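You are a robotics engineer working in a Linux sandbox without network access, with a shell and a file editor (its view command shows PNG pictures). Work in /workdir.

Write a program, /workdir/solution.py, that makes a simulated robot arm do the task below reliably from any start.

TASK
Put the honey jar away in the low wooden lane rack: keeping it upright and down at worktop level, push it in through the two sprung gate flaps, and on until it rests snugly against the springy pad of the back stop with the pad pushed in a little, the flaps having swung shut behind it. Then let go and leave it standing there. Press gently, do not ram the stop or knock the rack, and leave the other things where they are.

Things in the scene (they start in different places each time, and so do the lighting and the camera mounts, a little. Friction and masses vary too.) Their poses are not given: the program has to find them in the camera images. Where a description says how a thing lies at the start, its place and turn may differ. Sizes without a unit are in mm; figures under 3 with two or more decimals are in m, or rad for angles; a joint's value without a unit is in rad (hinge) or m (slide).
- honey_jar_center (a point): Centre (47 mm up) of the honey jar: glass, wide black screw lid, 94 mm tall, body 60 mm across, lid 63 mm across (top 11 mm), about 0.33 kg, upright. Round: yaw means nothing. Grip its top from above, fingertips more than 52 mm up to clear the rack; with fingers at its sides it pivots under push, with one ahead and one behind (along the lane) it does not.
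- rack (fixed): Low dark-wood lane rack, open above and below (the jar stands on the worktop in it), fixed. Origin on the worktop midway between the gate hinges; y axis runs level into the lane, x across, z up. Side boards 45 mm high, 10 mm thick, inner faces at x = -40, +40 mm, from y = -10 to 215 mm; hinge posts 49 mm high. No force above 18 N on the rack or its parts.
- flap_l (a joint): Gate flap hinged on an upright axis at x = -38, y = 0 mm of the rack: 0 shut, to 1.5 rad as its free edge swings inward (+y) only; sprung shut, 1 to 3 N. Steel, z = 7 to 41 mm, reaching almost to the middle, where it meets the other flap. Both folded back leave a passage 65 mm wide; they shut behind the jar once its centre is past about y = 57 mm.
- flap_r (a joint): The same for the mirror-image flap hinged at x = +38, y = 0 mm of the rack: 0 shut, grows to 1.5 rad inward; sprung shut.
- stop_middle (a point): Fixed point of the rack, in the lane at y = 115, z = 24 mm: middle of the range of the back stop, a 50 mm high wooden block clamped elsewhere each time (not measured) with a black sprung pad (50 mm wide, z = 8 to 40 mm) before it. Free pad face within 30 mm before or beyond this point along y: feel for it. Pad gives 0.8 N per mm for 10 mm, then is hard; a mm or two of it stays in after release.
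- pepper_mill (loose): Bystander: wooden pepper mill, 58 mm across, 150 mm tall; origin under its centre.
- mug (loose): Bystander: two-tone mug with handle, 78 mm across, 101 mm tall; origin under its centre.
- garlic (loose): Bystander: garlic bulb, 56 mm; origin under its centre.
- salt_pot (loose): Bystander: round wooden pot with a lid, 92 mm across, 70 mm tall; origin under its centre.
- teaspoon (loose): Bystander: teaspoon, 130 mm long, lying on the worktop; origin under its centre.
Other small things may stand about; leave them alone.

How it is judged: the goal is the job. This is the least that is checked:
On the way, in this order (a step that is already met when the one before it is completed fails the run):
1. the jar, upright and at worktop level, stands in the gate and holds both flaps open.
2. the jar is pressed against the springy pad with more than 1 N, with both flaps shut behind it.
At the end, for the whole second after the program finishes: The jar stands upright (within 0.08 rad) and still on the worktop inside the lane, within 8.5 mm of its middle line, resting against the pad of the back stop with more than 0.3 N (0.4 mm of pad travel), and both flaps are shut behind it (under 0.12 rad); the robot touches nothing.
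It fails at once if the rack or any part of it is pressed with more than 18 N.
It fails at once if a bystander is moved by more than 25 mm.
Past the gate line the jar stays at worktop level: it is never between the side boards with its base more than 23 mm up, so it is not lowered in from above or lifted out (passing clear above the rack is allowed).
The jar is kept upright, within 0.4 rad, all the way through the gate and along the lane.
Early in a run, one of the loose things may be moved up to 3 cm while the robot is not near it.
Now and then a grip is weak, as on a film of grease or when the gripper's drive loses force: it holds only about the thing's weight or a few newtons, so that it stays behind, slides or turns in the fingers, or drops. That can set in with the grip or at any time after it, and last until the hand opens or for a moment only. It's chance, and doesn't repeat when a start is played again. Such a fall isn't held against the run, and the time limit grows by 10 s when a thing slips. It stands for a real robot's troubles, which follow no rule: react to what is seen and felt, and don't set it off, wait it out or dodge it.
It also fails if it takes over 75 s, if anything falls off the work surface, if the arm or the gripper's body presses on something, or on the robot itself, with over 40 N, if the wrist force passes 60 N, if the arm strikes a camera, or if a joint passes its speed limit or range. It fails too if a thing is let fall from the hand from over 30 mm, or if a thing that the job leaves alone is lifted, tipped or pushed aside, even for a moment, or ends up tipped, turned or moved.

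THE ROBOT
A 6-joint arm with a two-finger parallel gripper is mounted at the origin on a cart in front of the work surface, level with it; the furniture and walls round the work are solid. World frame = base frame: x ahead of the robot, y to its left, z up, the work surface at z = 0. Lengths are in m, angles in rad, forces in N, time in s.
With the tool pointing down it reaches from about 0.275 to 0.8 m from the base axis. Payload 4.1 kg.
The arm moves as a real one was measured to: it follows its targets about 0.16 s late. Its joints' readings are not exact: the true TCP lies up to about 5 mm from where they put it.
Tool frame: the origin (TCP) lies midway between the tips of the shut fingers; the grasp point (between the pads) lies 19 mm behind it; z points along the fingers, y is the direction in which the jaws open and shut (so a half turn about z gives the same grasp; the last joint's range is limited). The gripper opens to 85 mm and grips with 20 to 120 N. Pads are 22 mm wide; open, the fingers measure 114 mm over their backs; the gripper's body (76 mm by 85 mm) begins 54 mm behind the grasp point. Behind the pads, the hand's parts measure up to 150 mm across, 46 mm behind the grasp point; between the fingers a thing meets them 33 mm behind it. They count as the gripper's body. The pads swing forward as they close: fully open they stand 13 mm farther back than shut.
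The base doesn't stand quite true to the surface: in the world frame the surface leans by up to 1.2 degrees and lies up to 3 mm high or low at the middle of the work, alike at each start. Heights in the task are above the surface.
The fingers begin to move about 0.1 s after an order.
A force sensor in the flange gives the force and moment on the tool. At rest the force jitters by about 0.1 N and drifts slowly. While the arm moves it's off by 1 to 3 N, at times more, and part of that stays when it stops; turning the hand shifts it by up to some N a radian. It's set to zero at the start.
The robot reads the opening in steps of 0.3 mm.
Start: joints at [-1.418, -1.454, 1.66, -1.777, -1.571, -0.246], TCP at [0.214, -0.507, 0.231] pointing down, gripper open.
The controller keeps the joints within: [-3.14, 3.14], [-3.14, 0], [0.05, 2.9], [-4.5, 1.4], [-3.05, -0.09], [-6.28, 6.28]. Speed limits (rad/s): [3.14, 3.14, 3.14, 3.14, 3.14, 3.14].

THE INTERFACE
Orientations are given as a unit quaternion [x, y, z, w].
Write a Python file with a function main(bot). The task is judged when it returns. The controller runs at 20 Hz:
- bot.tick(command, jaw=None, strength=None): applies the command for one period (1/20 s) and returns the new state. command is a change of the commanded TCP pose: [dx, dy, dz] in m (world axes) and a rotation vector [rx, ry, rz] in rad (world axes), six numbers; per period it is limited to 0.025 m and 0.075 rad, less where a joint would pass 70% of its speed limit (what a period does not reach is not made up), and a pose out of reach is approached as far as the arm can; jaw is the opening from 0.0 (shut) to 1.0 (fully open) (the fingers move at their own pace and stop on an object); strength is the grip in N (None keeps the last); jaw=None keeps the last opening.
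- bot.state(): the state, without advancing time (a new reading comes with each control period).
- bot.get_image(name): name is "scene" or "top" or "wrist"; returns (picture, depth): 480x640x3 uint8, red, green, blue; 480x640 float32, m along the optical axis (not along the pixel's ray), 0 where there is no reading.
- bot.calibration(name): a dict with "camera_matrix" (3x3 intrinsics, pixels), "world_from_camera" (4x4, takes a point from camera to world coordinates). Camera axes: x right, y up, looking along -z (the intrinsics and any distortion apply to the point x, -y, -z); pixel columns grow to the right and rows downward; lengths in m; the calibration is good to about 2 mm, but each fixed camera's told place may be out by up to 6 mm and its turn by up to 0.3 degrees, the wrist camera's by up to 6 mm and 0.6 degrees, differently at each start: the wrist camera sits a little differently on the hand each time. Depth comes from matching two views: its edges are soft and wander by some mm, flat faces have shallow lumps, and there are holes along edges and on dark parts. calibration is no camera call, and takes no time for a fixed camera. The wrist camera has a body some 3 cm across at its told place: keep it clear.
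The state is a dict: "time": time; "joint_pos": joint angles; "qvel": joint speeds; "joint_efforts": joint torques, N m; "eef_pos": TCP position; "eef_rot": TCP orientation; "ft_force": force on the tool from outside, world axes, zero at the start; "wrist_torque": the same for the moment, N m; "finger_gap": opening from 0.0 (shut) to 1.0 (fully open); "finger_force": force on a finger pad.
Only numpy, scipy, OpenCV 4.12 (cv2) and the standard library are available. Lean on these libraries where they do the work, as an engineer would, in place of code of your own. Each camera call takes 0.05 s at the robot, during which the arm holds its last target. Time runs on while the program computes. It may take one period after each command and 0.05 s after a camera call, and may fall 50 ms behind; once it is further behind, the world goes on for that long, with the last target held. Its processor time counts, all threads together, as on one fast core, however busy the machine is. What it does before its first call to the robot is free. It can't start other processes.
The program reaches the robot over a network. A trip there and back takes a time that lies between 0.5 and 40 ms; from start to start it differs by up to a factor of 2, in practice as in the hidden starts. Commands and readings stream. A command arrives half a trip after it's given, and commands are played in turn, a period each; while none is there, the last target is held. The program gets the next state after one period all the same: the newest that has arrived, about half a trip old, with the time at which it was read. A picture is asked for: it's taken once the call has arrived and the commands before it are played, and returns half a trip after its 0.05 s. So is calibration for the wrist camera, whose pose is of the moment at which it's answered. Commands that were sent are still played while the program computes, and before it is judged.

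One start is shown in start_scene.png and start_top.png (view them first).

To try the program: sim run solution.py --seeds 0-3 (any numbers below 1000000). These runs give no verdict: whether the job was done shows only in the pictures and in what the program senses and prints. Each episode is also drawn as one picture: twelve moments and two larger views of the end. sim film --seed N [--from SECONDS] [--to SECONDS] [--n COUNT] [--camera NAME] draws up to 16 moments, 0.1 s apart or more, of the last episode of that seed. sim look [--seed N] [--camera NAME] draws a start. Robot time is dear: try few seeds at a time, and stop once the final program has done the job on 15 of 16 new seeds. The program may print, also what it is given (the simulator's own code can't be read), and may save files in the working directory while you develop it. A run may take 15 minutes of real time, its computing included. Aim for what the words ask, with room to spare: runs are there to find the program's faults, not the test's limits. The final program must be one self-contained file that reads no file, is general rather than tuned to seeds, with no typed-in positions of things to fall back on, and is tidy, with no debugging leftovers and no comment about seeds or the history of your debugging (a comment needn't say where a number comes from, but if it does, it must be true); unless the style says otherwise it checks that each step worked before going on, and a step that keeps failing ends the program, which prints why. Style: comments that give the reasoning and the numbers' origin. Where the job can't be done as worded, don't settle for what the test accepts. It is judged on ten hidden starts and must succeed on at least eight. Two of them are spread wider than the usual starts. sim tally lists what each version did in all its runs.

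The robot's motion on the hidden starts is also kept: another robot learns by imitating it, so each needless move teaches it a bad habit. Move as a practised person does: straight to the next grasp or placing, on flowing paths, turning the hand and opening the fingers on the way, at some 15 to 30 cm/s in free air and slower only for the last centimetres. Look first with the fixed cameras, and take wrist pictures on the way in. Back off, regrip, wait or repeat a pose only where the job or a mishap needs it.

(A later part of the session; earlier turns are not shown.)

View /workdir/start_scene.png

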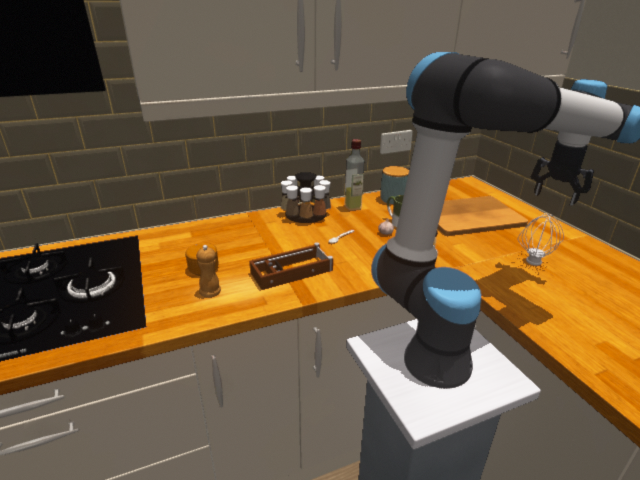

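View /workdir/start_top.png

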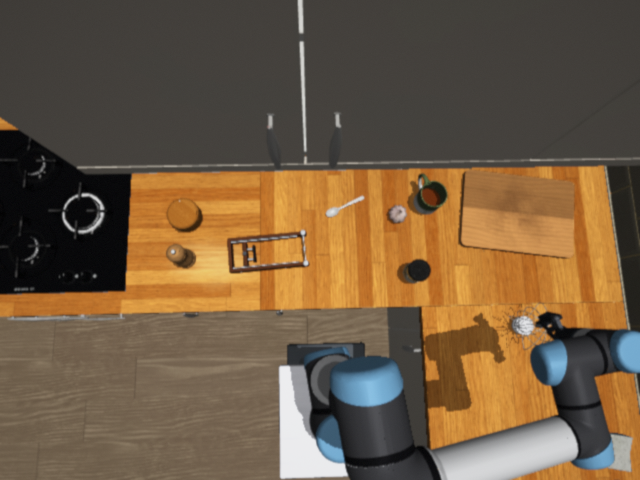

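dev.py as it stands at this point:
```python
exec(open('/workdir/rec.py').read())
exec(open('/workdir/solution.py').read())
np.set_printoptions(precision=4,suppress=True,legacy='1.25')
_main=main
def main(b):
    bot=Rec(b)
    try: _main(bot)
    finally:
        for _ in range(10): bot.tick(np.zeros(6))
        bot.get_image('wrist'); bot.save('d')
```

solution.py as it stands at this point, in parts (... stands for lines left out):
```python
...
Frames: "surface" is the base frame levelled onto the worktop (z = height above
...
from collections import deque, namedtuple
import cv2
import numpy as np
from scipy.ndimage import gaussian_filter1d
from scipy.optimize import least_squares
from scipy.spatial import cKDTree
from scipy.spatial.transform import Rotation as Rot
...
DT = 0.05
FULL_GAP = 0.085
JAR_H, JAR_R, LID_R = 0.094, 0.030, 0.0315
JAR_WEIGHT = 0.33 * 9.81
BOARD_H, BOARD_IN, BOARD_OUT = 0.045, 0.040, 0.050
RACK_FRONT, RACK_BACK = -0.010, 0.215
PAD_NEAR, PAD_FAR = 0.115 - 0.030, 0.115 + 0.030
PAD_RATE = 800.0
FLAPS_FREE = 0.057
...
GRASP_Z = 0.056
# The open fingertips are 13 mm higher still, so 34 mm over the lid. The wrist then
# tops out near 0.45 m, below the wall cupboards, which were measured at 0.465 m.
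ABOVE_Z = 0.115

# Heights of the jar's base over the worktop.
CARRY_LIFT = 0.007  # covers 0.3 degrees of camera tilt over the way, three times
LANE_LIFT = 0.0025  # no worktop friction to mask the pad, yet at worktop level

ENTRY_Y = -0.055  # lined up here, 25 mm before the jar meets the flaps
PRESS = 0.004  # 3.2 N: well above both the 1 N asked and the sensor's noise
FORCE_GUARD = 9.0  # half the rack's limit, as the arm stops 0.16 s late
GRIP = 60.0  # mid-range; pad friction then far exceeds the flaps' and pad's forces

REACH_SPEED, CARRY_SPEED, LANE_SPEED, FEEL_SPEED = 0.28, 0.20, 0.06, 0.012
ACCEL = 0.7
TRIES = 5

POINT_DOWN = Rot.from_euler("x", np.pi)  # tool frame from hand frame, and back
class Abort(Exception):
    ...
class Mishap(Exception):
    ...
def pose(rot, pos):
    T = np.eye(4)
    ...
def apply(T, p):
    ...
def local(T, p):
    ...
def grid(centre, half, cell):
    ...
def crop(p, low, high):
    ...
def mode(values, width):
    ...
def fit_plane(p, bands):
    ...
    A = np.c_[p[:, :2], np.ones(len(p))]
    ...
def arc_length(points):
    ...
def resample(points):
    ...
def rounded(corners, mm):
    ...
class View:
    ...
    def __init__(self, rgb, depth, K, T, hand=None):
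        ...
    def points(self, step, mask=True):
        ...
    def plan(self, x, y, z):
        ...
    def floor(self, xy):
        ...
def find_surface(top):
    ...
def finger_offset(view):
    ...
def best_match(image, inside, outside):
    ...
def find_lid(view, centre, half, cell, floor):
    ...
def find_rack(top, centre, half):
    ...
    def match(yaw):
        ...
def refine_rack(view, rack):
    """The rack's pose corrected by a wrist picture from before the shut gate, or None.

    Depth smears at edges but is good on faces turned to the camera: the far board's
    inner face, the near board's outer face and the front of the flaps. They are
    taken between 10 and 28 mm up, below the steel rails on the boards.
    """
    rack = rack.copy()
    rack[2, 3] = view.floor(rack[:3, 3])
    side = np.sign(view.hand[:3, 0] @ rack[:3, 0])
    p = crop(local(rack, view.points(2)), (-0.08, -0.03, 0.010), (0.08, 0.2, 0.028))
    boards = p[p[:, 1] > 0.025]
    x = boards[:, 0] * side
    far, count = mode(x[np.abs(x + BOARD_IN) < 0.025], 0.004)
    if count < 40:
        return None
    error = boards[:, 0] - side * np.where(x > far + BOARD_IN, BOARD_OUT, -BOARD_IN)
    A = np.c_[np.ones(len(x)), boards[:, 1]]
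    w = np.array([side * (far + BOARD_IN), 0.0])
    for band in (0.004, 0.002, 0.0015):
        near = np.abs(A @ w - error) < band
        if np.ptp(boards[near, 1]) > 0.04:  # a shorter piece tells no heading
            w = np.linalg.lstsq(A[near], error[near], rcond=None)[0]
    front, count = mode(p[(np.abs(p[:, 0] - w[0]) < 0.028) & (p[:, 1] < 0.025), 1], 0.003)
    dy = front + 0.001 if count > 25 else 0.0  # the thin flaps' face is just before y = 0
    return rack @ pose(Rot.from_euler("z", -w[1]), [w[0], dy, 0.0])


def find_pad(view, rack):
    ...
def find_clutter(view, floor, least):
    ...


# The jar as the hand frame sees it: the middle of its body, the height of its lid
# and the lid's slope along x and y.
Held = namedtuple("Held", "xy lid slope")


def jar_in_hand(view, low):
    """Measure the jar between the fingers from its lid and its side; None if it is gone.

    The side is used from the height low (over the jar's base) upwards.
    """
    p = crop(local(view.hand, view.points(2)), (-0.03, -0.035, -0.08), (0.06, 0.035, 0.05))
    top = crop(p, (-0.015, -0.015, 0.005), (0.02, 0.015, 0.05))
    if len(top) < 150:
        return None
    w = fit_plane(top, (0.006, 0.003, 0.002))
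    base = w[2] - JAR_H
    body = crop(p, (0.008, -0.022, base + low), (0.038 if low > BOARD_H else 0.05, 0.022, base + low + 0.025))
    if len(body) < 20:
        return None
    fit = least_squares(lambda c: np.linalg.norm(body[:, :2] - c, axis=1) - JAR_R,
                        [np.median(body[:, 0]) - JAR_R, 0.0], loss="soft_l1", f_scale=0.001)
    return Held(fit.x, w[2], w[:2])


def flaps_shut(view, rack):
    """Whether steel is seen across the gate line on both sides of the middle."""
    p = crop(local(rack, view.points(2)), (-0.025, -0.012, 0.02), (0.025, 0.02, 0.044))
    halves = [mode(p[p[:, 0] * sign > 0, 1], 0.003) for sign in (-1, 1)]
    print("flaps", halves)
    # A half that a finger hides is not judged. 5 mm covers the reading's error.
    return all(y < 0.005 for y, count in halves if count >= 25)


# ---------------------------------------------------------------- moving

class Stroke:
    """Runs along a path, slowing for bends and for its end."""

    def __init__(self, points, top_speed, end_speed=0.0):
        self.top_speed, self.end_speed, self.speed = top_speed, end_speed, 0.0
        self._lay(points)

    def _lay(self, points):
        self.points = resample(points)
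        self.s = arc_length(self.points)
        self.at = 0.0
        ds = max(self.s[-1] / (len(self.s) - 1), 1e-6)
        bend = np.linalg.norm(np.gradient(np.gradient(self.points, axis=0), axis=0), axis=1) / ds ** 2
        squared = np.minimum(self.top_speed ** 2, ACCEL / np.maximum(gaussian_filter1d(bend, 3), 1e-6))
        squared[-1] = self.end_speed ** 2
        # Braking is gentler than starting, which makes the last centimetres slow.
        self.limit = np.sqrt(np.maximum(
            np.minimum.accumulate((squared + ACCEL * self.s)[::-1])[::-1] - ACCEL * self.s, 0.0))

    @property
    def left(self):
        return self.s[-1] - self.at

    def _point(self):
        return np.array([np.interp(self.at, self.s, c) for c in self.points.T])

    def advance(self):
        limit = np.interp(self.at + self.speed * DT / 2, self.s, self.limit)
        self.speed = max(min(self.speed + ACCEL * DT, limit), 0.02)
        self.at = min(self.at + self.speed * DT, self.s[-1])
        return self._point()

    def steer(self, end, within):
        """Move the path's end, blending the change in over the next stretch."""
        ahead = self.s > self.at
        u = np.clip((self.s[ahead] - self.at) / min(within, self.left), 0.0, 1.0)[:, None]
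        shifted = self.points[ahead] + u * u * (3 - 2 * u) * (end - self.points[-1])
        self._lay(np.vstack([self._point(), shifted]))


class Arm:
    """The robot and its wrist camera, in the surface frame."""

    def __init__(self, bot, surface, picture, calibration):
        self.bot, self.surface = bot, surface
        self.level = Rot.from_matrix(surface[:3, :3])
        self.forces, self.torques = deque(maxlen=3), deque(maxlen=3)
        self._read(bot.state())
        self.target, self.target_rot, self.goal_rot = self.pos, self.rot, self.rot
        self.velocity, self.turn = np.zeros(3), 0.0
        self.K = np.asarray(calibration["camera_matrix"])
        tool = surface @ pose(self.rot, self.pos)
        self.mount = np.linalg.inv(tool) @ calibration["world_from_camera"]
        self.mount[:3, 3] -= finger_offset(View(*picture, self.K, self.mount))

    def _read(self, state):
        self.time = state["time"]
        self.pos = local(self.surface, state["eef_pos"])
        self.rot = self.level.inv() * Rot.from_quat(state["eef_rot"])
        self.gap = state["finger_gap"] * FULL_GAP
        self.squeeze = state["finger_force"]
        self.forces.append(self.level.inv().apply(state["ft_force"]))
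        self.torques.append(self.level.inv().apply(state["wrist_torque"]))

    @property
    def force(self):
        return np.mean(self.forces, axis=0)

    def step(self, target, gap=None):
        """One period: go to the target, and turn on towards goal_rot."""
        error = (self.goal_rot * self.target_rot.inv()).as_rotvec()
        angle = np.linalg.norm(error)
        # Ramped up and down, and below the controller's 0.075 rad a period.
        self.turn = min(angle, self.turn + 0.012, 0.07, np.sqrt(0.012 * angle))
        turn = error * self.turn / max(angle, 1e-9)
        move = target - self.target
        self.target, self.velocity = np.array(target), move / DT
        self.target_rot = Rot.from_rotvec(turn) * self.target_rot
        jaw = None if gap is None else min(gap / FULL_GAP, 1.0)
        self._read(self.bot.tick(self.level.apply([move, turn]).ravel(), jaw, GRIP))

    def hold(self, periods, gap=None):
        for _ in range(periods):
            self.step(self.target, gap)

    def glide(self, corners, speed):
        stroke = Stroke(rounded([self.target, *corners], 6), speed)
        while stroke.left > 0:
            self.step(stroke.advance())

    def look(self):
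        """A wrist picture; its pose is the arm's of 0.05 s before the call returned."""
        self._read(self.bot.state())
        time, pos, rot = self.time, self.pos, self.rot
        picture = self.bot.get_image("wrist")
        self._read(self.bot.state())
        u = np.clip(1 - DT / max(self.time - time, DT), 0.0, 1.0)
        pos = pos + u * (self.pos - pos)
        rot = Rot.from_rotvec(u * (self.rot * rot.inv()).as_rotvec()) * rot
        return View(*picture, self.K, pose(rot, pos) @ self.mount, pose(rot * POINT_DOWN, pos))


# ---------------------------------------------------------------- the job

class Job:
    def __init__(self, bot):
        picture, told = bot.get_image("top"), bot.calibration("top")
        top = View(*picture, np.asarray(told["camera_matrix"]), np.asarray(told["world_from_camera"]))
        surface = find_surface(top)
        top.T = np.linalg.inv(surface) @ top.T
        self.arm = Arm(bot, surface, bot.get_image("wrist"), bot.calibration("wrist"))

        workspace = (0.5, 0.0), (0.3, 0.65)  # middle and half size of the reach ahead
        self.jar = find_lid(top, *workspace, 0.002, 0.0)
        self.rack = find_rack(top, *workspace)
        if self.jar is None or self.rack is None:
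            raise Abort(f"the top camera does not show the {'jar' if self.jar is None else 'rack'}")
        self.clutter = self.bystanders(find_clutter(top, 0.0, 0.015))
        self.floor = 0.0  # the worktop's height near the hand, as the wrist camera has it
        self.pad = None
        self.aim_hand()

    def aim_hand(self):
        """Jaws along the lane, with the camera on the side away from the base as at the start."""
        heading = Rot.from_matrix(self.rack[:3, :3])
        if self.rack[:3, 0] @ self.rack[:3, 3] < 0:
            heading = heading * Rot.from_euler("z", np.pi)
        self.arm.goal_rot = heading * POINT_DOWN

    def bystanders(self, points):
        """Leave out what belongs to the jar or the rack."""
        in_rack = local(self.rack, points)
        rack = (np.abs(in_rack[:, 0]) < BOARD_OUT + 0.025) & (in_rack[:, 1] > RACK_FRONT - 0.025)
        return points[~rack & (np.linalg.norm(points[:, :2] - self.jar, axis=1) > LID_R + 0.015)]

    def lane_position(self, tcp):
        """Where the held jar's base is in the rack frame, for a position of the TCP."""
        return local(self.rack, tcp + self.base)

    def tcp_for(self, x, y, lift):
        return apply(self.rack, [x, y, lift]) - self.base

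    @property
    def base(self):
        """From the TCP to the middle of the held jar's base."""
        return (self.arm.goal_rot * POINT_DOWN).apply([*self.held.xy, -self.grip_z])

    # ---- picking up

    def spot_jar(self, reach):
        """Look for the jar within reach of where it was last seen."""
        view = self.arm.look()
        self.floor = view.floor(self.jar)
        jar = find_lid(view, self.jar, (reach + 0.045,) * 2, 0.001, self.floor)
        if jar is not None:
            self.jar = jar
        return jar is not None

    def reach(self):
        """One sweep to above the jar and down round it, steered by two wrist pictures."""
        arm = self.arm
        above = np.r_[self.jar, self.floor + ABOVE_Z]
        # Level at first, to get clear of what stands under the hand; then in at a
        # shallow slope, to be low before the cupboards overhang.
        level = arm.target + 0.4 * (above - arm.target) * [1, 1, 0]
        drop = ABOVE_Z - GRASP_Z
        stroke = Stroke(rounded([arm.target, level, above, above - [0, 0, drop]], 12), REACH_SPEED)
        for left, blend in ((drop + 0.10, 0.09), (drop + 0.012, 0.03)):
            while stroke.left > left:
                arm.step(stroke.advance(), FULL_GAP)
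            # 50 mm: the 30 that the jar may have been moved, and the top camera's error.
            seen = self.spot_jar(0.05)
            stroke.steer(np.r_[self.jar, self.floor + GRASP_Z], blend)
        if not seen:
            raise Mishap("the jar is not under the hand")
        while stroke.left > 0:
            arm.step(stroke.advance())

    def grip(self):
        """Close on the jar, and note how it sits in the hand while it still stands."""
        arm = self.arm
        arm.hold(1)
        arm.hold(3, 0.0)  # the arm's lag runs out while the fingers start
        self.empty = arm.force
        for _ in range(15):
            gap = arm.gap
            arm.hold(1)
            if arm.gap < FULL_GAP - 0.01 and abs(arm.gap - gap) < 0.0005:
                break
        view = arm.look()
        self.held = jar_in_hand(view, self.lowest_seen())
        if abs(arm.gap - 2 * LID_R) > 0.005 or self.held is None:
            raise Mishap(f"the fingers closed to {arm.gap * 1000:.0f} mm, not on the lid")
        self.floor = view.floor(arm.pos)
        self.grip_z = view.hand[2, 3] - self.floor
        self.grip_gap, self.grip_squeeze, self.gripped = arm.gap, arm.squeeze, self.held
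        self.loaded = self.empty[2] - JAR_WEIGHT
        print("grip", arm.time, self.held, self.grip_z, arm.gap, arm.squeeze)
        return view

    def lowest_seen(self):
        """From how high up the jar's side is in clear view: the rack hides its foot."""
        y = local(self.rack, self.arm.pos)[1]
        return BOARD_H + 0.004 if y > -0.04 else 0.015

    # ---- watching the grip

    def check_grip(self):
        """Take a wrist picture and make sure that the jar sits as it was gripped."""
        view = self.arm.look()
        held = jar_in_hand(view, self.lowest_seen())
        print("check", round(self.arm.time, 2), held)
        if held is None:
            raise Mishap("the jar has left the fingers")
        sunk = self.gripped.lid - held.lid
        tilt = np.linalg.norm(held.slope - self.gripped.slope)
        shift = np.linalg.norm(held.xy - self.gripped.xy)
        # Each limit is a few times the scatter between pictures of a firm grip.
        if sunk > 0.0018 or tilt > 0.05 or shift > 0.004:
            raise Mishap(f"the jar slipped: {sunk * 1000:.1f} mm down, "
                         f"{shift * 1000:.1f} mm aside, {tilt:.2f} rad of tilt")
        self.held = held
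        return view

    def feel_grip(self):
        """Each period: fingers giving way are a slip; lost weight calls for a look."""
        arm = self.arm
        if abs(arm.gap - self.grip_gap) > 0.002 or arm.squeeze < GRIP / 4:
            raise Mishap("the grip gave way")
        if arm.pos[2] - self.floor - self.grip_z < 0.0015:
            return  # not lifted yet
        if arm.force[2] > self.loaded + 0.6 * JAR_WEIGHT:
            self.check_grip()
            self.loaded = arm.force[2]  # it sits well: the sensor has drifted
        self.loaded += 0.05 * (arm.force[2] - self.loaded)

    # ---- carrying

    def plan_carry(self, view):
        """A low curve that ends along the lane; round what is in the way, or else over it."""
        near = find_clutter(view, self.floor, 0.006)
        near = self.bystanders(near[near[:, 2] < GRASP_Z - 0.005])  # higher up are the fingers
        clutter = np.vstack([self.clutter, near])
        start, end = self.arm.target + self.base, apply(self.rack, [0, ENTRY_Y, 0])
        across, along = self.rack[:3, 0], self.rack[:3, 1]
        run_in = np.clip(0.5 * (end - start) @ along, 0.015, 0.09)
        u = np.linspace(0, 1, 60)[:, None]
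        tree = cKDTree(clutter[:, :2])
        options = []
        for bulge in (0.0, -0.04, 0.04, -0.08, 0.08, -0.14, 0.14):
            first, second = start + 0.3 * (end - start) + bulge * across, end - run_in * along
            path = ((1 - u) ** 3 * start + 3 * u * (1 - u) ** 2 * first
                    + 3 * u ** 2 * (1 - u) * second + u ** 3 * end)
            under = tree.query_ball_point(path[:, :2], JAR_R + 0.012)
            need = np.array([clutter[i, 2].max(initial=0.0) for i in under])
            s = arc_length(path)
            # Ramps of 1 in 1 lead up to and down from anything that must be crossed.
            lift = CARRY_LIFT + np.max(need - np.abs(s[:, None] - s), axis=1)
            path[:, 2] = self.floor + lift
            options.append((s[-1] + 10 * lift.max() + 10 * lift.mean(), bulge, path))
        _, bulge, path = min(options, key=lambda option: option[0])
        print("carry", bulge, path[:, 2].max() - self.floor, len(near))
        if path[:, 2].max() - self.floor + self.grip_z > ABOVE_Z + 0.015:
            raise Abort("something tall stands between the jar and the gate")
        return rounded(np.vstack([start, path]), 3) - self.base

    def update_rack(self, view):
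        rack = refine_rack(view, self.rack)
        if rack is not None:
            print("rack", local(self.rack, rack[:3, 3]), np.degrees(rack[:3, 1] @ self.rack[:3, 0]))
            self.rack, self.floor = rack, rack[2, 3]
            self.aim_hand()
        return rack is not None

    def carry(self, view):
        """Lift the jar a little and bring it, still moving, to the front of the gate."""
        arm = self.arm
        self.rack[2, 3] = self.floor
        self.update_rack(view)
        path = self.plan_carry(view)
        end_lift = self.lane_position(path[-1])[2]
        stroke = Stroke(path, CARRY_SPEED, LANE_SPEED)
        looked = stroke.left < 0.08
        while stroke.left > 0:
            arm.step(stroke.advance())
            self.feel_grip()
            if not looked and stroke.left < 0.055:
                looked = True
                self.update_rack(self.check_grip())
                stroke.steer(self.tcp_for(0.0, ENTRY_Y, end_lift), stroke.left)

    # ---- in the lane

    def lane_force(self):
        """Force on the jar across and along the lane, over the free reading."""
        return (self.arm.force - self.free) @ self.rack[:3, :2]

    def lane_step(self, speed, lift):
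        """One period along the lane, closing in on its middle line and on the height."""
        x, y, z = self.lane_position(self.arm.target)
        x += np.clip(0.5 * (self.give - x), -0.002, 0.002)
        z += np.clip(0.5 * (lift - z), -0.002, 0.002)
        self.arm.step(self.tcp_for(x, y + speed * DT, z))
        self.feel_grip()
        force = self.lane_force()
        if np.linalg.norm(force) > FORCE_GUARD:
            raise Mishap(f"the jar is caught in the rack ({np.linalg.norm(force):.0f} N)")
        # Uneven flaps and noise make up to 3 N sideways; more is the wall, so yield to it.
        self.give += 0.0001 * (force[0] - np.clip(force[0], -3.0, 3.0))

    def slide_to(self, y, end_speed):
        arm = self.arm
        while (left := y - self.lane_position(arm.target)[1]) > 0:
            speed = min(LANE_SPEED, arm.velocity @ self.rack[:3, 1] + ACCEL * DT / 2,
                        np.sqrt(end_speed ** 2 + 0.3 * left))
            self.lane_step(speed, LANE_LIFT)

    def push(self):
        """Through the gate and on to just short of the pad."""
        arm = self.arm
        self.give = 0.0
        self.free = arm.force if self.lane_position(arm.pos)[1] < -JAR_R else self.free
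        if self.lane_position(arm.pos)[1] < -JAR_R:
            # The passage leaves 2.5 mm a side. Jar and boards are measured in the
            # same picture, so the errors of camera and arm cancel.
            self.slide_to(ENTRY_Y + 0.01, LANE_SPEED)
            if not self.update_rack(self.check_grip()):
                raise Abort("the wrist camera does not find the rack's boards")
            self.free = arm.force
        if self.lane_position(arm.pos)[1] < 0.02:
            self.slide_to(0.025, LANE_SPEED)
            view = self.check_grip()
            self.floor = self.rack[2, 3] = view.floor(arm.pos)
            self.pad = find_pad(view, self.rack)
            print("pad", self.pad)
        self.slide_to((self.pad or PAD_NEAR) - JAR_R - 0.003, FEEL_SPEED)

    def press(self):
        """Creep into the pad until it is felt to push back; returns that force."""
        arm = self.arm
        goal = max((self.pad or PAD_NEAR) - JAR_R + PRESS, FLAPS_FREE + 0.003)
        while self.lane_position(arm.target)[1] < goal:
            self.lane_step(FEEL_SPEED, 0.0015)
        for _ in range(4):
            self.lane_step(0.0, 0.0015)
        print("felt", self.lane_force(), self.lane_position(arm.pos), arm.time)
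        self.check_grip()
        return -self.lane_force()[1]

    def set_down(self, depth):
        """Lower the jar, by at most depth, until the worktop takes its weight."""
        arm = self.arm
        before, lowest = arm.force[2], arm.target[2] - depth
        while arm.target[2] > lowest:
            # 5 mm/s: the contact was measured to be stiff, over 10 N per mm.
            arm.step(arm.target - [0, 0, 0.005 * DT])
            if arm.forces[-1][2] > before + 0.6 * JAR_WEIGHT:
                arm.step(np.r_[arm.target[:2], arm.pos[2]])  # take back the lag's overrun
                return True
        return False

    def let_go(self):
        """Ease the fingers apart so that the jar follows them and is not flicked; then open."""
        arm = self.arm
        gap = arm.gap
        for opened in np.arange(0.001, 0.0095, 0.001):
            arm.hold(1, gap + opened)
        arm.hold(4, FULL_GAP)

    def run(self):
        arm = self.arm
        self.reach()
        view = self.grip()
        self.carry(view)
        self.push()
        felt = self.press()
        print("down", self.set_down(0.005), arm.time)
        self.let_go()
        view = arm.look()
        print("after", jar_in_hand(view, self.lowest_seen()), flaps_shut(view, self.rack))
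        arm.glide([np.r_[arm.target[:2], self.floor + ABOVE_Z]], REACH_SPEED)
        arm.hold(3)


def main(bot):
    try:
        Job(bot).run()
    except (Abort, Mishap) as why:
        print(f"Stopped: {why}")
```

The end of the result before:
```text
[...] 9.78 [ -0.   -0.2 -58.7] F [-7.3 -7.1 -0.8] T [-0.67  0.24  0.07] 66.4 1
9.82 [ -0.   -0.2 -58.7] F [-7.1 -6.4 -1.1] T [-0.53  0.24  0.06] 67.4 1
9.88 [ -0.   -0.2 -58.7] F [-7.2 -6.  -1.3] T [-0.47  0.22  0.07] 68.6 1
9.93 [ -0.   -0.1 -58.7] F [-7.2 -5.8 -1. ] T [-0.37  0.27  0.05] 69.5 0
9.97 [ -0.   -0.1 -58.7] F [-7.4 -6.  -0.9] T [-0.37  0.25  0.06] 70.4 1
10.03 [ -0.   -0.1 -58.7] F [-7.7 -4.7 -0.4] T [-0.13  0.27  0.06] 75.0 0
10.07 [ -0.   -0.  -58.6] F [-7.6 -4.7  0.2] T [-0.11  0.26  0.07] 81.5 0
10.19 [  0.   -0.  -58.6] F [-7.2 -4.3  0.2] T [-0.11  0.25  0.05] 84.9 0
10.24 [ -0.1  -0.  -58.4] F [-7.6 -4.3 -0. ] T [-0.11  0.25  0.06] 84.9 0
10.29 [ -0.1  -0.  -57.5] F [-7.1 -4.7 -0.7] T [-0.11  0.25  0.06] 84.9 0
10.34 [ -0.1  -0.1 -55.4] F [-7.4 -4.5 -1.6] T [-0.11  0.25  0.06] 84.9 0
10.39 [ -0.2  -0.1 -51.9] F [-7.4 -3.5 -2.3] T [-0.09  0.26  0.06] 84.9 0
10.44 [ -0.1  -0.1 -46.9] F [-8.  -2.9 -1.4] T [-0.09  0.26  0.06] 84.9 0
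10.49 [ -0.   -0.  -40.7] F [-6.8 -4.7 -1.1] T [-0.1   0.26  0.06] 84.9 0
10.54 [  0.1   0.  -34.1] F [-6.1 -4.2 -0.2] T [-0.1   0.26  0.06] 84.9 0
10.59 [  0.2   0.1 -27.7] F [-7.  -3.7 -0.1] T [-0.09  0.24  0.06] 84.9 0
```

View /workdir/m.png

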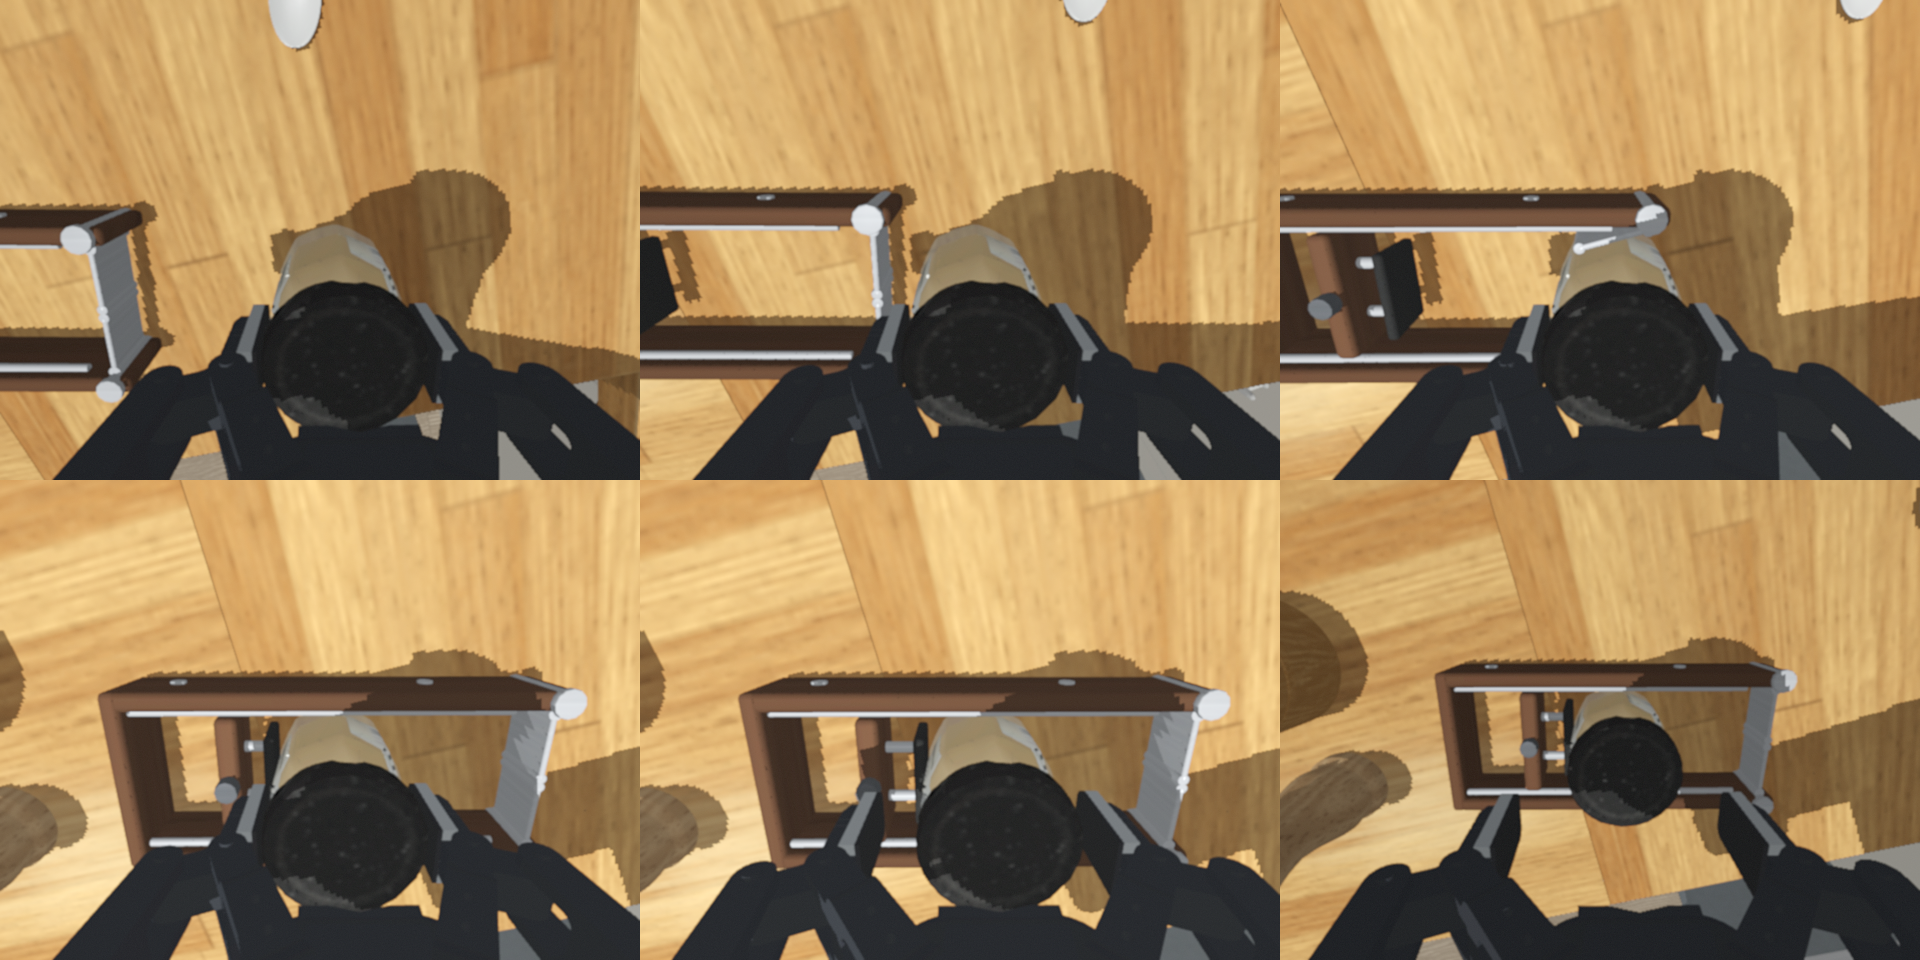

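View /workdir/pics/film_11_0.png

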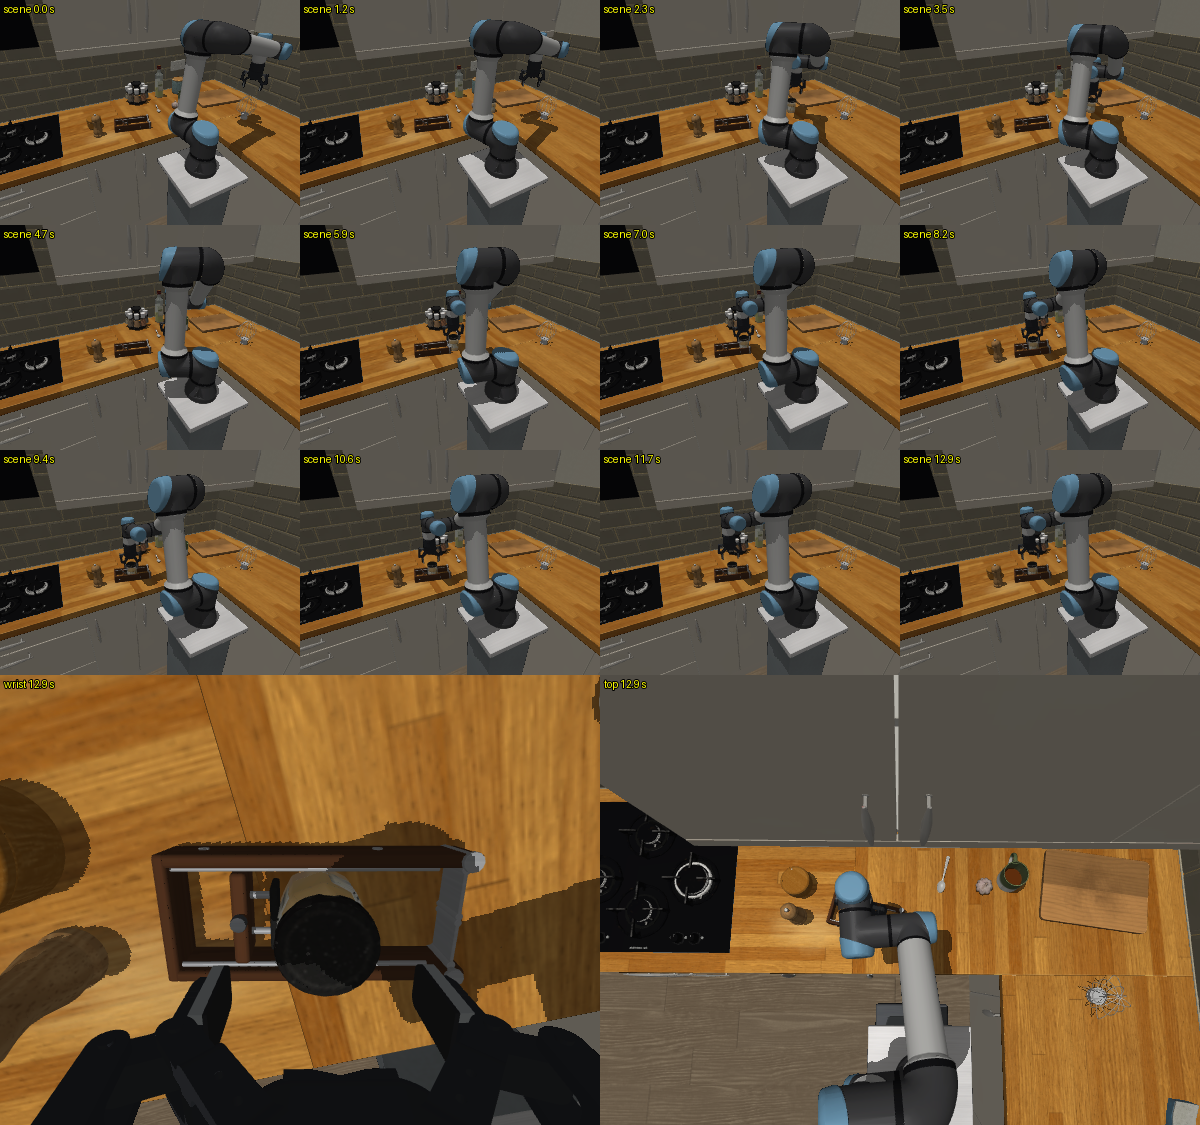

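```bash
cd /workdir; python3 - <<'E'
s=open('solution.py').read()
def rep(a,b):
    global s
    assert s.count(a)==1,(a,s.count(a)); s=s.replace(a,b)
rep('''LANE_LIFT = 0.0025  # no''','''LANE_LIFT = 0.002  # no''')
rep('''PRESS = 0.004  # 3.2 N: well above both the 1 N asked and the sensor's noise
FORCE_GUARD = 9.0  # half the rack's limit, as the arm stops 0.16 s late
''','''PRESS = 2.6  # 3.3 mm of pad: over twice the 1 N asked, a third of its travel
FORCE_GUARD = 11.0  # between the flaps' 6 N or so and the rack's limit of 18 N
# Level forces on the jar are read from the wrist's moment, which in motion is about
# five times quieter than its force. The lever was measured against the pad's spring.
LEVER = 0.25
''')
rep("dy = front + 0.001 if count > 25 else 0.0  # the thin flaps' face is just before y = 0",
    "dy = front + 0.0015 if count > 25 else 0.0  # the flaps are about 3 mm thick")
a=s.index("def jar_in_hand"); b=s.index("# ---------------------------------------------------------------- moving")
s=s[:a]+'''def jar_in_hand(view, low):
    """Measure the jar between the fingers from its lid and its side; None if it is gone.

    Of the side, a 20 mm band is used that starts at the height low over its base.
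    """
    p = crop(local(view.hand, view.points(2)), (-0.03, -0.035, -0.08), (0.06, 0.035, 0.05))
    top = crop(p, (-0.015, -0.015, 0.005), (0.02, 0.015, 0.05))
    if len(top) < 150:
        return None
    w = fit_plane(top, (0.006, 0.003, 0.002))
    z = w[2] - JAR_H + low
    side = crop(p, (0.008, -0.022, z), (0.05, 0.022, z + 0.02))[:, :2]
    if len(side) < 15:
        return None
    fit = least_squares(lambda c: np.linalg.norm(side - c, axis=1) - JAR_R,
                        [np.median(side[:, 0]) - JAR_R, 0.0], loss="soft_l1", f_scale=0.001)
    # The glass is faceted by about 1 mm; a much worse fit is not the jar.
    return Held(fit.x, w[2], w[:2]) if np.median(np.abs(fit.fun)) < 0.002 else None


def flaps_shut(view, rack):
    """False if, seen from inside the lane, either flap stands in from the gate line."""
    p = crop(local(rack, view.points(2)), (-0.025, -0.012, 0.02), (0.025, 0.02, 0.044))
    halves = [mode(p[p[:, 0] * sign > 0, 1], 0.003) for sign in (-1, 1)]
    print("flaps", halves)
    # Shut, the inner face reads 1.5 to 3 mm. A flap hidden by a finger is not judged.
    return all(y < 0.006 for y, count in halves if count >= 40)


'''+s[b:]
rep("self.forces, self.torques = deque(maxlen=3), deque(maxlen=3)","self.loads, self.pushes = deque(maxlen=3), deque(maxlen=7)")
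rep('''        self.forces.append(self.level.inv().apply(state["ft_force"]))
        self.torques.append(self.level.inv().apply(state["wrist_torque"]))

    @property
    def force(self):
        return np.mean(self.forces, axis=0)
''','''        moment = state["wrist_torque"]
        self.loads.append(state["ft_force"][2])
        self.pushes.append(np.array([-moment[1], moment[0]]) / LEVER)

    @property
    def load(self):
        """Upward force on the hand, smoothed."""
        return np.mean(self.loads)
''')
rep('''        move = target - self.target
        self.target, self.velocity = np.array(target), move / DT
''','''        move = target - self.target
        move *= min(1.0, 0.024 / max(np.linalg.norm(move), 1e-9))  # its limit is 0.025
        self.target, self.velocity = self.target + move, move / DT
''')
rep('''    def glide(self, corners, speed):
        stroke = Stroke(rounded([self.target, *corners], 6), speed)
''','''    def brake(self):
        """Stop short: drop most of the way that the lagging arm has still to go."""
        self.step(self.pos + 0.3 * (self.target - self.pos))
        self.hold(3)

    def glide(self, corners, speed):
        stroke = Stroke(rounded([self.target, *corners], 6), speed)
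''')
rep('''        self.pad = None
        self.aim_hand()
''','''        self.pad = None  # y of the pad's free face, once seen
        self.held = None  # how the jar sits between the fingers, while they hold it
        self.aim_hand()
''')
a=s.index("    def grip(self):"); b=s.index("    # ---- carrying")
s=s[:a]+'''    def grip(self):
        """Close on the jar, and note how it sits in the hand while it still stands."""
        arm = self.arm
        arm.hold(1)
        arm.hold(3, 0.0)  # the arm's lag runs out while the fingers start
        # What the sensor should read with the jar hanging free in the hand.
        self.free_load, self.free_push = arm.load - JAR_WEIGHT, np.median(arm.pushes, axis=0)
        for _ in range(15):
            gap = arm.gap
            arm.hold(1)
            if arm.gap < FULL_GAP - 0.01 and abs(arm.gap - gap) < 0.0005:
                break
        view, held = self.see_jar()
        if abs(arm.gap - 2 * LID_R) > 0.005 or held is None:
            raise Mishap(f"the fingers closed to {arm.gap * 1000:.0f} mm, not on the lid")
        self.floor = self.rack[2, 3] = view.floor(arm.pos)
        self.grip_z, self.grip_gap = view.hand[2, 3] - self.floor, arm.gap
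        self.held = self.gripped = held
        print("grip", arm.time, self.held, self.grip_z, arm.gap, arm.squeeze)
        return view

    # ---- watching the grip

    @property
    def before_gate(self):
        return local(self.rack, self.arm.pos)[1] < -JAR_R - 0.005

    def see_jar(self):
        """A wrist picture and the jar in it. Within the rack, the boards hide its foot."""
        view = self.arm.look()
        return view, jar_in_hand(view, 0.015 if self.before_gate else 0.052)

    def check_grip(self):
        """Take a wrist picture and make sure that the jar sits as it was gripped."""
        view, held = self.see_jar()
        print("check", round(self.arm.time, 2), held)
        if held is None:
            raise Mishap("the jar has left the fingers")
        sunk = self.gripped.lid - held.lid
        tilt = np.linalg.norm(held.slope - self.gripped.slope)
        shift = np.linalg.norm(held.xy - self.gripped.xy)
        # Each limit is several times the scatter between pictures of a firm grip.
        if sunk > 0.0012 or tilt > 0.04 or shift > 0.003:
            raise Mishap(f"the jar slipped: {sunk * 1000:.1f} mm down, "
                         f"{shift * 1000:.1f} mm aside, {tilt:.2f} rad of tilt")
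        if self.before_gate:
            self.held = held
        return view, held

    def feel_grip(self):
        """Each period: fingers giving way are a slip; lost weight calls for a look."""
        arm = self.arm
        if abs(arm.gap - self.grip_gap) > 0.002 or arm.squeeze < GRIP / 4:
            raise Mishap("the grip gave way")
        if arm.pos[2] - self.floor - self.grip_z < 0.0015:
            return  # not lifted yet
        if min(arm.loads) > self.free_load + 0.55 * JAR_WEIGHT:
            print("light", arm.load - self.free_load)
            self.check_grip()
            self.free_load = arm.load  # it sits well: the sensor has drifted
        self.free_load += 0.03 * (arm.load - self.free_load)

'''+s[b:]
rep('''        clutter = np.vstack([self.clutter, near])
''','''        outline = resample([(x * BOARD_OUT, y, BOARD_H) for x, y in
                            ((-1, RACK_BACK), (-1, 0), (1, 0), (1, RACK_BACK))])
        clutter = np.vstack([self.clutter, near, apply(self.rack, outline)])
''')
rep('''        self.rack[2, 3] = self.floor
        self.update_rack(view)
        path''','''        self.update_rack(view)
        path''')
rep('''                self.update_rack(self.check_grip())
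''','''                self.update_rack(self.check_grip()[0])
''')
a=s.index("    # ---- in the lane")
s=s[:a]+'''    # ---- in the lane

    def lane_force(self):
        """Force on the jar across the lane, and against its way in."""
        return (self.arm.pushes[-1] - self.free_push) @ self.rack[:2, :2] * [1, -1]

    def lane_step(self, speed):
        """One period along the lane, closing in on its middle line and on the height."""
        x, y, z = self.lane_position(self.arm.target)
        x += np.clip(0.5 * (self.give - x), -0.002, 0.002)
        z += np.clip(0.5 * (LANE_LIFT - z), -0.002, 0.002)
        self.arm.step(self.tcp_for(x, y + speed * DT, z))
        self.feel_grip()
        across, against = self.lane_force()
        if np.hypot(across, against) > FORCE_GUARD:
            raise Mishap(f"the jar is caught in the rack ({np.hypot(across, against):.0f} N)")
        # The flaps jolt it sideways by 2 N or so; more is the wall, so yield to it.
        self.give += 0.0001 * (across - np.clip(across, -2.5, 2.5))
        return against

    def slide_to(self, y, end_speed):
        """Along the lane to y; returns the most resistance met."""
        arm, most = self.arm, 0.0
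        while (left := y - self.lane_position(arm.target)[1]) > 0:
            speed = min(LANE_SPEED, max(arm.velocity @ self.rack[:3, 1], 0.0) + ACCEL * DT / 2,
                        np.sqrt(end_speed ** 2 + 0.3 * left))
            most = max(most, self.lane_step(speed))
        return most

    def push(self):
        """Through the gate and on to just short of the pad."""
        arm = self.arm
        self.give = 0.0
        if self.before_gate:
            # The passage leaves 2.5 mm a side. Jar and boards are measured in the
            # same picture, so the errors of camera and arm cancel.
            self.slide_to(ENTRY_Y + 0.01, LANE_SPEED)
            if not self.update_rack(self.check_grip()[0]):
                raise Mishap("the wrist camera does not find the rack's boards")
            self.slide_to(-JAR_R, LANE_SPEED)
            self.free_push = np.median(arm.pushes, axis=0)  # the jar itself lags 10 mm behind
            most = self.slide_to(0.025, LANE_SPEED)
            print("gate", most)
            if most < 0.5:  # each flap takes 1 N or more
                raise Mishap("the flaps were not felt")
        if self.pad is None:
            view, _ = self.check_grip()
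            self.floor = self.rack[2, 3] = view.floor(arm.pos)
            self.pad = find_pad(view, self.rack)
            print("pad", self.pad)
        # The picture only says where to slow down: contact has come up to 3 mm sooner.
        self.slide_to((self.pad or PAD_NEAR) - JAR_R - 0.004, FEEL_SPEED)

    def press(self):
        """Creep into the pad until it pushes back; returns how deep it is pressed in."""
        arm, felt, steady = self.arm, 0.0, 0
        while steady < 4:
            aim, now = self.lane_position(arm.target)[1], self.lane_position(arm.pos)[1]
            if aim > PAD_FAR - JAR_R + 0.010:
                raise Abort("no pad was felt within its range")
            # Once touching, count in the travel that the lagging arm has still to make.
            coming = felt + PAD_RATE * (aim - now) if felt > 0.5 else 0.0
            # A near pad must be pressed deeper for the flaps to get by; it is hard at 8 N.
            enough = coming > (PRESS if aim > FLAPS_FREE + 0.003 else 6.0)
            steady = steady + 1 if enough else 0
            felt = self.lane_step(0.0 if enough else FEEL_SPEED)
        print("felt", felt, self.lane_position(arm.pos), arm.time)
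        return felt / PAD_RATE

    # ---- letting go

    def set_down(self):
        """Lower the jar until the worktop takes its weight."""
        arm = self.arm
        # Rubbing down the pad also bears on it, with up to the pressing force.
        touch, lowest = arm.load + JAR_WEIGHT + PRESS / 2, arm.target[2] - LANE_LIFT - 0.003
        arm.step(arm.target - [0, 0, LANE_LIFT / 3])
        while arm.loads[-1] < touch:
            if arm.target[2] < lowest:
                raise Mishap("the worktop was not felt under the jar")
            # Only 4 mm/s: the contact was measured to be stiff, over 10 N per mm.
            arm.step(arm.target - [0, 0, 0.004 * DT])
        arm.step(np.r_[arm.target[:2], arm.pos[2]])  # take back the lag's overrun
        print("down", self.lane_position(arm.pos), arm.time)

    def let_go(self):
        """Open slowly while the jar leans on a finger, then fully.

        Let go at once, the pad would flick the jar clear of itself. Led back at
        7 mm/s, it stops where the worktop's friction holds the pad in.
        """
        arm = self.arm
        gap, calm = max(arm.gap, 2 * LID_R - 0.001), 0
        while calm < 2 and gap < FULL_GAP:
            gap += 0.0007
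            arm.hold(1, gap)
            leaning = np.linalg.norm(arm.pushes[-1] - self.free_push) > 0.35
            calm = 0 if leaning or arm.squeeze > 3.0 else calm + 1
        print("eased", gap, arm.time)
        arm.hold(4, FULL_GAP)
        self.held = None

    def check_result(self, pressed, depth):
        """With the hand still round it: is the jar standing against the pad, shut in?

        pressed is the jar's y in the rack while the pad was in by depth.
        """
        view, jar = self.see_jar()
        if jar is None or np.linalg.norm(jar.slope) > 0.06:
            raise Mishap("the jar is not standing upright")
        x, y, _ = self.in_rack(view, jar)
        depth -= pressed - y
        print("result", jar, x, y, depth)
        if abs(x) > 0.007 or depth < 0.0:
            raise Mishap("the jar is not resting against the middle of the pad")
        if not flaps_shut(view, self.rack):
            raise Mishap("the flaps have not shut")
        return depth

    def in_rack(self, view, jar):
        return local(self.rack, apply(view.hand, [*jar.xy, 0.0]))

    def rise(self, *then):
        """Straight up until the fingers are clear of the lid, then through further points."""
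        self.arm.glide([np.r_[self.arm.target[:2], self.floor + ABOVE_Z], *then], REACH_SPEED)
        self.arm.hold(3)

    # ---- after a mishap

    def put_down(self):
        """Stop, stand the jar where nothing will push it about, and open the hand."""
        arm = self.arm
        arm.brake()
        if self.held is not None:
            x, y, lift = self.lane_position(arm.target)
            if abs(x) < BOARD_IN and -JAR_R - 0.008 < y < 0.015:
                # Half-open flaps would shove a loose jar out, so go back with them.
                arm.glide([self.tcp_for(x, ENTRY_Y + 0.005, lift)], LANE_SPEED)
                arm.hold(3)
            _, jar = self.see_jar()
            hanging = lift - (self.gripped.lid - jar.lid) if jar else 0.0
            if hanging > 0.001:
                arm.glide([arm.target - [0, 0, hanging - 0.0005]], LANE_SPEED)
                arm.hold(3)
        if arm.gap < FULL_GAP - 0.005:
            self.let_go()

    def find_again(self):
        """Bring the open fingers round the jar again, wherever it has come to stand."""
        arm = self.arm
        view, jar = self.see_jar()
        print("again", jar)
        if jar is not None and np.linalg.norm(jar.slope) < 0.1 and np.linalg.norm(jar.xy) < 0.015:
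            self.jar = apply(view.hand, [*jar.xy, 0.0])[:2]
            grasp = np.r_[self.jar, view.floor(self.jar) + GRASP_Z]
            if np.linalg.norm(grasp - arm.target) > 0.0015:
                arm.glide([grasp], LANE_SPEED)
            return
        # The hand hides what is under and behind it; 70 mm back, the camera is over the spot.
        self.jar = arm.pos[:2]
        self.rise(np.r_[self.jar - 0.07 * view.hand[:2, 0], self.floor + ABOVE_Z + 0.03])
        if not self.spot_jar(0.15):
            raise Abort("no upright jar is to be seen; it may have fallen over")
        self.reach()

    def run(self):
        approach = self.reach
        for _ in range(TRIES):
            try:
                approach()
                view = self.grip()
                x, y, _ = self.lane_position(self.arm.target)
                if abs(x) > 0.012 or y < ENTRY_Y - 0.005:
                    self.carry(view)
                self.push()
                depth = self.press()
                pressed = self.in_rack(*self.check_grip())[1]
                self.set_down()
                self.let_go()
                depth = self.check_result(pressed, depth)
                self.rise()
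                print(f"Done: the jar stands in the rack, the pad about {depth * 1000:.1f} mm in.")
                return
            except Mishap as why:
                print(f"At {self.arm.time:.1f} s, {why}.")
                self.put_down()
                approach = self.find_again
        self.rise()
        raise Abort(f"{TRIES} tries went wrong")


def main(bot):
    try:
        Job(bot).run()
    except Abort as why:
        print(f"Stopped: {why}.")
'''
open('solution.py','w').write(s)
E
sed -i 's/        bot.get_image(.wrist.); bot.save/        bot.get_image("wrist"); [bot.tick(np.zeros(6)) for _ in range(20)]; bot.get_image("wrist"); bot.save/' dev.py
sim run dev.py --seeds 1-4
```

```text
seed 1: ran (13.24 s, 0.3 s of it while the program computed)
  peaks (forces smoothed over 0.04 s; joint_speed as a share of its limit): {'wrist_N': 10.57, 'joint_speed': 0.31}
  printed:
    grip 3.725 Held(xy=array([-0.0015, -0.0008]), lid=0.03673860317482351, slope=array([-0.0027, -0.0077])) 0.05630785365194122 0.06151053864168618 63.099776927513176
    carry 0.0 0.007000000000000001 1365
    check 4.34 Held(xy=array([-0.0014, -0.001 ]), lid=0.03661812114843847, slope=array([ 0.0005, -0.0087]))
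    rack [ 0.0067 -0.013  -0.001 ] 1.4178538746018132
    check 5.06 Held(xy=array([-0.0015, -0.0012]), lid=0.036628183201284824, slope=array([ 0.0004, -0.0065]))
    rack [-0.0015  0.      0.0003] 0.0472271098188915
    gate 5.286837067195495
    check 6.28 Held(xy=array([-0.002 , -0.0007]), lid=0.03657320870776001, slope=array([-0.0013, -0.0103]))
    pad 0.10410366941519403
    felt 2.811048025843798 [-0.0002  0.0756  0.0017] 7.925
    check 7.99 Held(xy=array([-0.002 , -0.0008]), lid=0.03660845019705484, slope=array([ 0.0036, -0.009 ]))
    down [ 0.      0.0757 -0.0002] 8.5917
    eased 0.07040000000000007 9.1917
    result Held(xy=array([-0.0019, -0.0032]), lid=0.03655622704992842, slope=array([ 0.0022, -0.0031])) -0.0004068275524334394 0.07390734131304755 0.0014258816535503561
    flaps [(0.002364612484744465, 138), (0.0018801640078016308, 243)]
    Done: the jar stands in the rack, the pad about 1.4 mm in.
    saved d 292923
seed 2: ran (13.68 s, 0.32 s of it while the program computed)
  peaks (forces smoothed over 0.04 s; joint_speed as a share of its limit): {'wrist_N': 7.87, 'joint_speed': 0.29}
  printed:
    grip 3.5333 Held(xy=array([-0.0027, -0.0004]), lid=0.036986017916131896, slope=array([-0.0027, -0.0129])) 0.056090969678153045 0.06151053864168618 63.96550200821366
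    carry 0.0 0.007 1680
    check 4.75 Held(xy=array([-0.0026, -0.0003]), lid=0.03692950671395956, slope=array([ 0.001 , -0.0176]))
    rack [-0.0002 -0.0099 -0.0021] 1.0615115296160194
    check 5.37 Held(xy=array([-0.0027, -0.0006]), lid=0.03691518697522097, slope=array([ 0.0023, -0.0181]))
    rack [-0.0003 -0.0008  0.0006] -0.16186174305697879
    gate 5.612715231659975
    check 6.58 Held(xy=array([-0.0031,  0.0001]), lid=0.03695782783330376, slope=array([ 0.003 , -0.0175]))
    pad 0.1208895641274656
    felt 2.2281274720760913 [-0.0002  0.0935  0.0018] 8.475
    check 8.54 Held(xy=array([-0.0032,  0.0001]), lid=0.03692210122087825, slope=array([-0.0013, -0.0147]))
    down [0.0001 0.0937 0.0001] 9.0917
    eased 0.06970000000000007 9.6417
    result Held(xy=array([-0.0034, -0.0029]), lid=0.0368399036586088, slope=array([ 0.0004, -0.0088])) -0.0007534866431209686 0.09163718375225208 0.0002940838509257193
    flaps [(0.002521665223683617, 247), (0.002139687326938052, 295)]
    Done: the jar stands in the rack, the pad about 0.3 mm in.
    saved d 279070
seed 3: ran (14.46 s, 0.33 s of it while the program computed)
  peaks (forces smoothed over 0.04 s; joint_speed as a share of its limit): {'wrist_N': 8.32, 'joint_speed': 0.31}
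  printed:
    grip 3.35 Held(xy=array([ 0.0004, -0.0002]), lid=0.03730234213712389, slope=array([-0.0008,  0.0075])) 0.05590395934425694 0.061202985948477756 64.80451189945597
    carry 0.0 0.006999999999999999 6600
    light 1.9587491591145736
    check 3.72 Held(xy=array([ 0.0004, -0.0002]), lid=0.03199992680090339, slope=array([0.0041, 0.0127]))
    At 3.7 s, the jar slipped: 5.3 mm down, 0.0 mm aside, 0.01 rad of tilt.
    eased 0.06523319672131149 4.1833
    again Held(xy=array([0.0005, 0.0001]), lid=0.031008457824272542, slope=array([0.0019, 0.0085]))
    grip 5.1083 Held(xy=array([ 0.0001, -0.0004]), lid=0.036600739254680575, slope=array([0.0018, 0.0059])) 0.056593341407125665 0.061202985948477756 64.3309596279505
    carry 0.0 0.007000000000000001 5818
    check 6.02 Held(xy=array([ 0.0001, -0.0002]), lid=0.036571830764200224, slope=array([0.0001, 0.0054]))
    rack [ 0.0081 -0.0006  0.0006] 0.15636543266307182
    check 6.78 Held(xy=array([ 0.0001, -0.0002]), lid=0.03656110873804742, slope=array([0.0015, 0.0042]))
    rack [-0.0016  0.0006  0.    ] 0.9533325615443925
    gate 5.384643407933854
    check 8.0 Held(xy=array([-0.0006, -0.0005]), lid=0.036580751884315116, slope=array([-0.0036,  0.0069]))
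    pad 0.09113353476782249
    felt 2.5739089454297828 [-0.0002  0.0621  0.0018] 9.25
    check 9.31 Held(xy=array([-0.0004, -0.0004]), lid=0.036534844337121675, slope=array([0.0049, 0.0063]))
    down [0.0001 0.0622 0.0001] 9.8583
    eased 0.06970000000000007 10.4083
    result Held(xy=array([-0.0004, -0.0028]), lid=0.036504197756904694, slope=array([0.0055, 0.0096])) -0.0004948788565853239 0.059991903412155 0.0012365797727633496
    flaps [(0.0024298298088792658, 89), (0.0017685367698213232, 219)]
    Done: the jar stands in the rack, the pad about 1.2 mm in.
    saved d 294342
seed 4: ran (6.13 s, 0.28 s of it while the program computed)
  peaks (forces smoothed over 0.04 s; joint_speed as a share of its limit): {'wrist_N': 7.38, 'joint_speed': 0.3}
  printed:
    grip 3.2083 Held(xy=array([-0.0016,  0.0001]), lid=0.037557995126877394, slope=array([-0.0016, -0.0005])) 0.05573668039911017 0.06151053864168618 64.58303196472116
    Stopped: the wrist camera does not see the worktop.
    saved d 295127
seed 1 drawn, picture: /workdir/pics/film_15_1.png
seed 2 drawn, picture: /workdir/pics/film_15_2.png
seed 3 drawn, picture: /workdir/pics/film_15_3.png
seed 4 drawn, picture: /workdir/pics/film_15_4.png
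4 run
```

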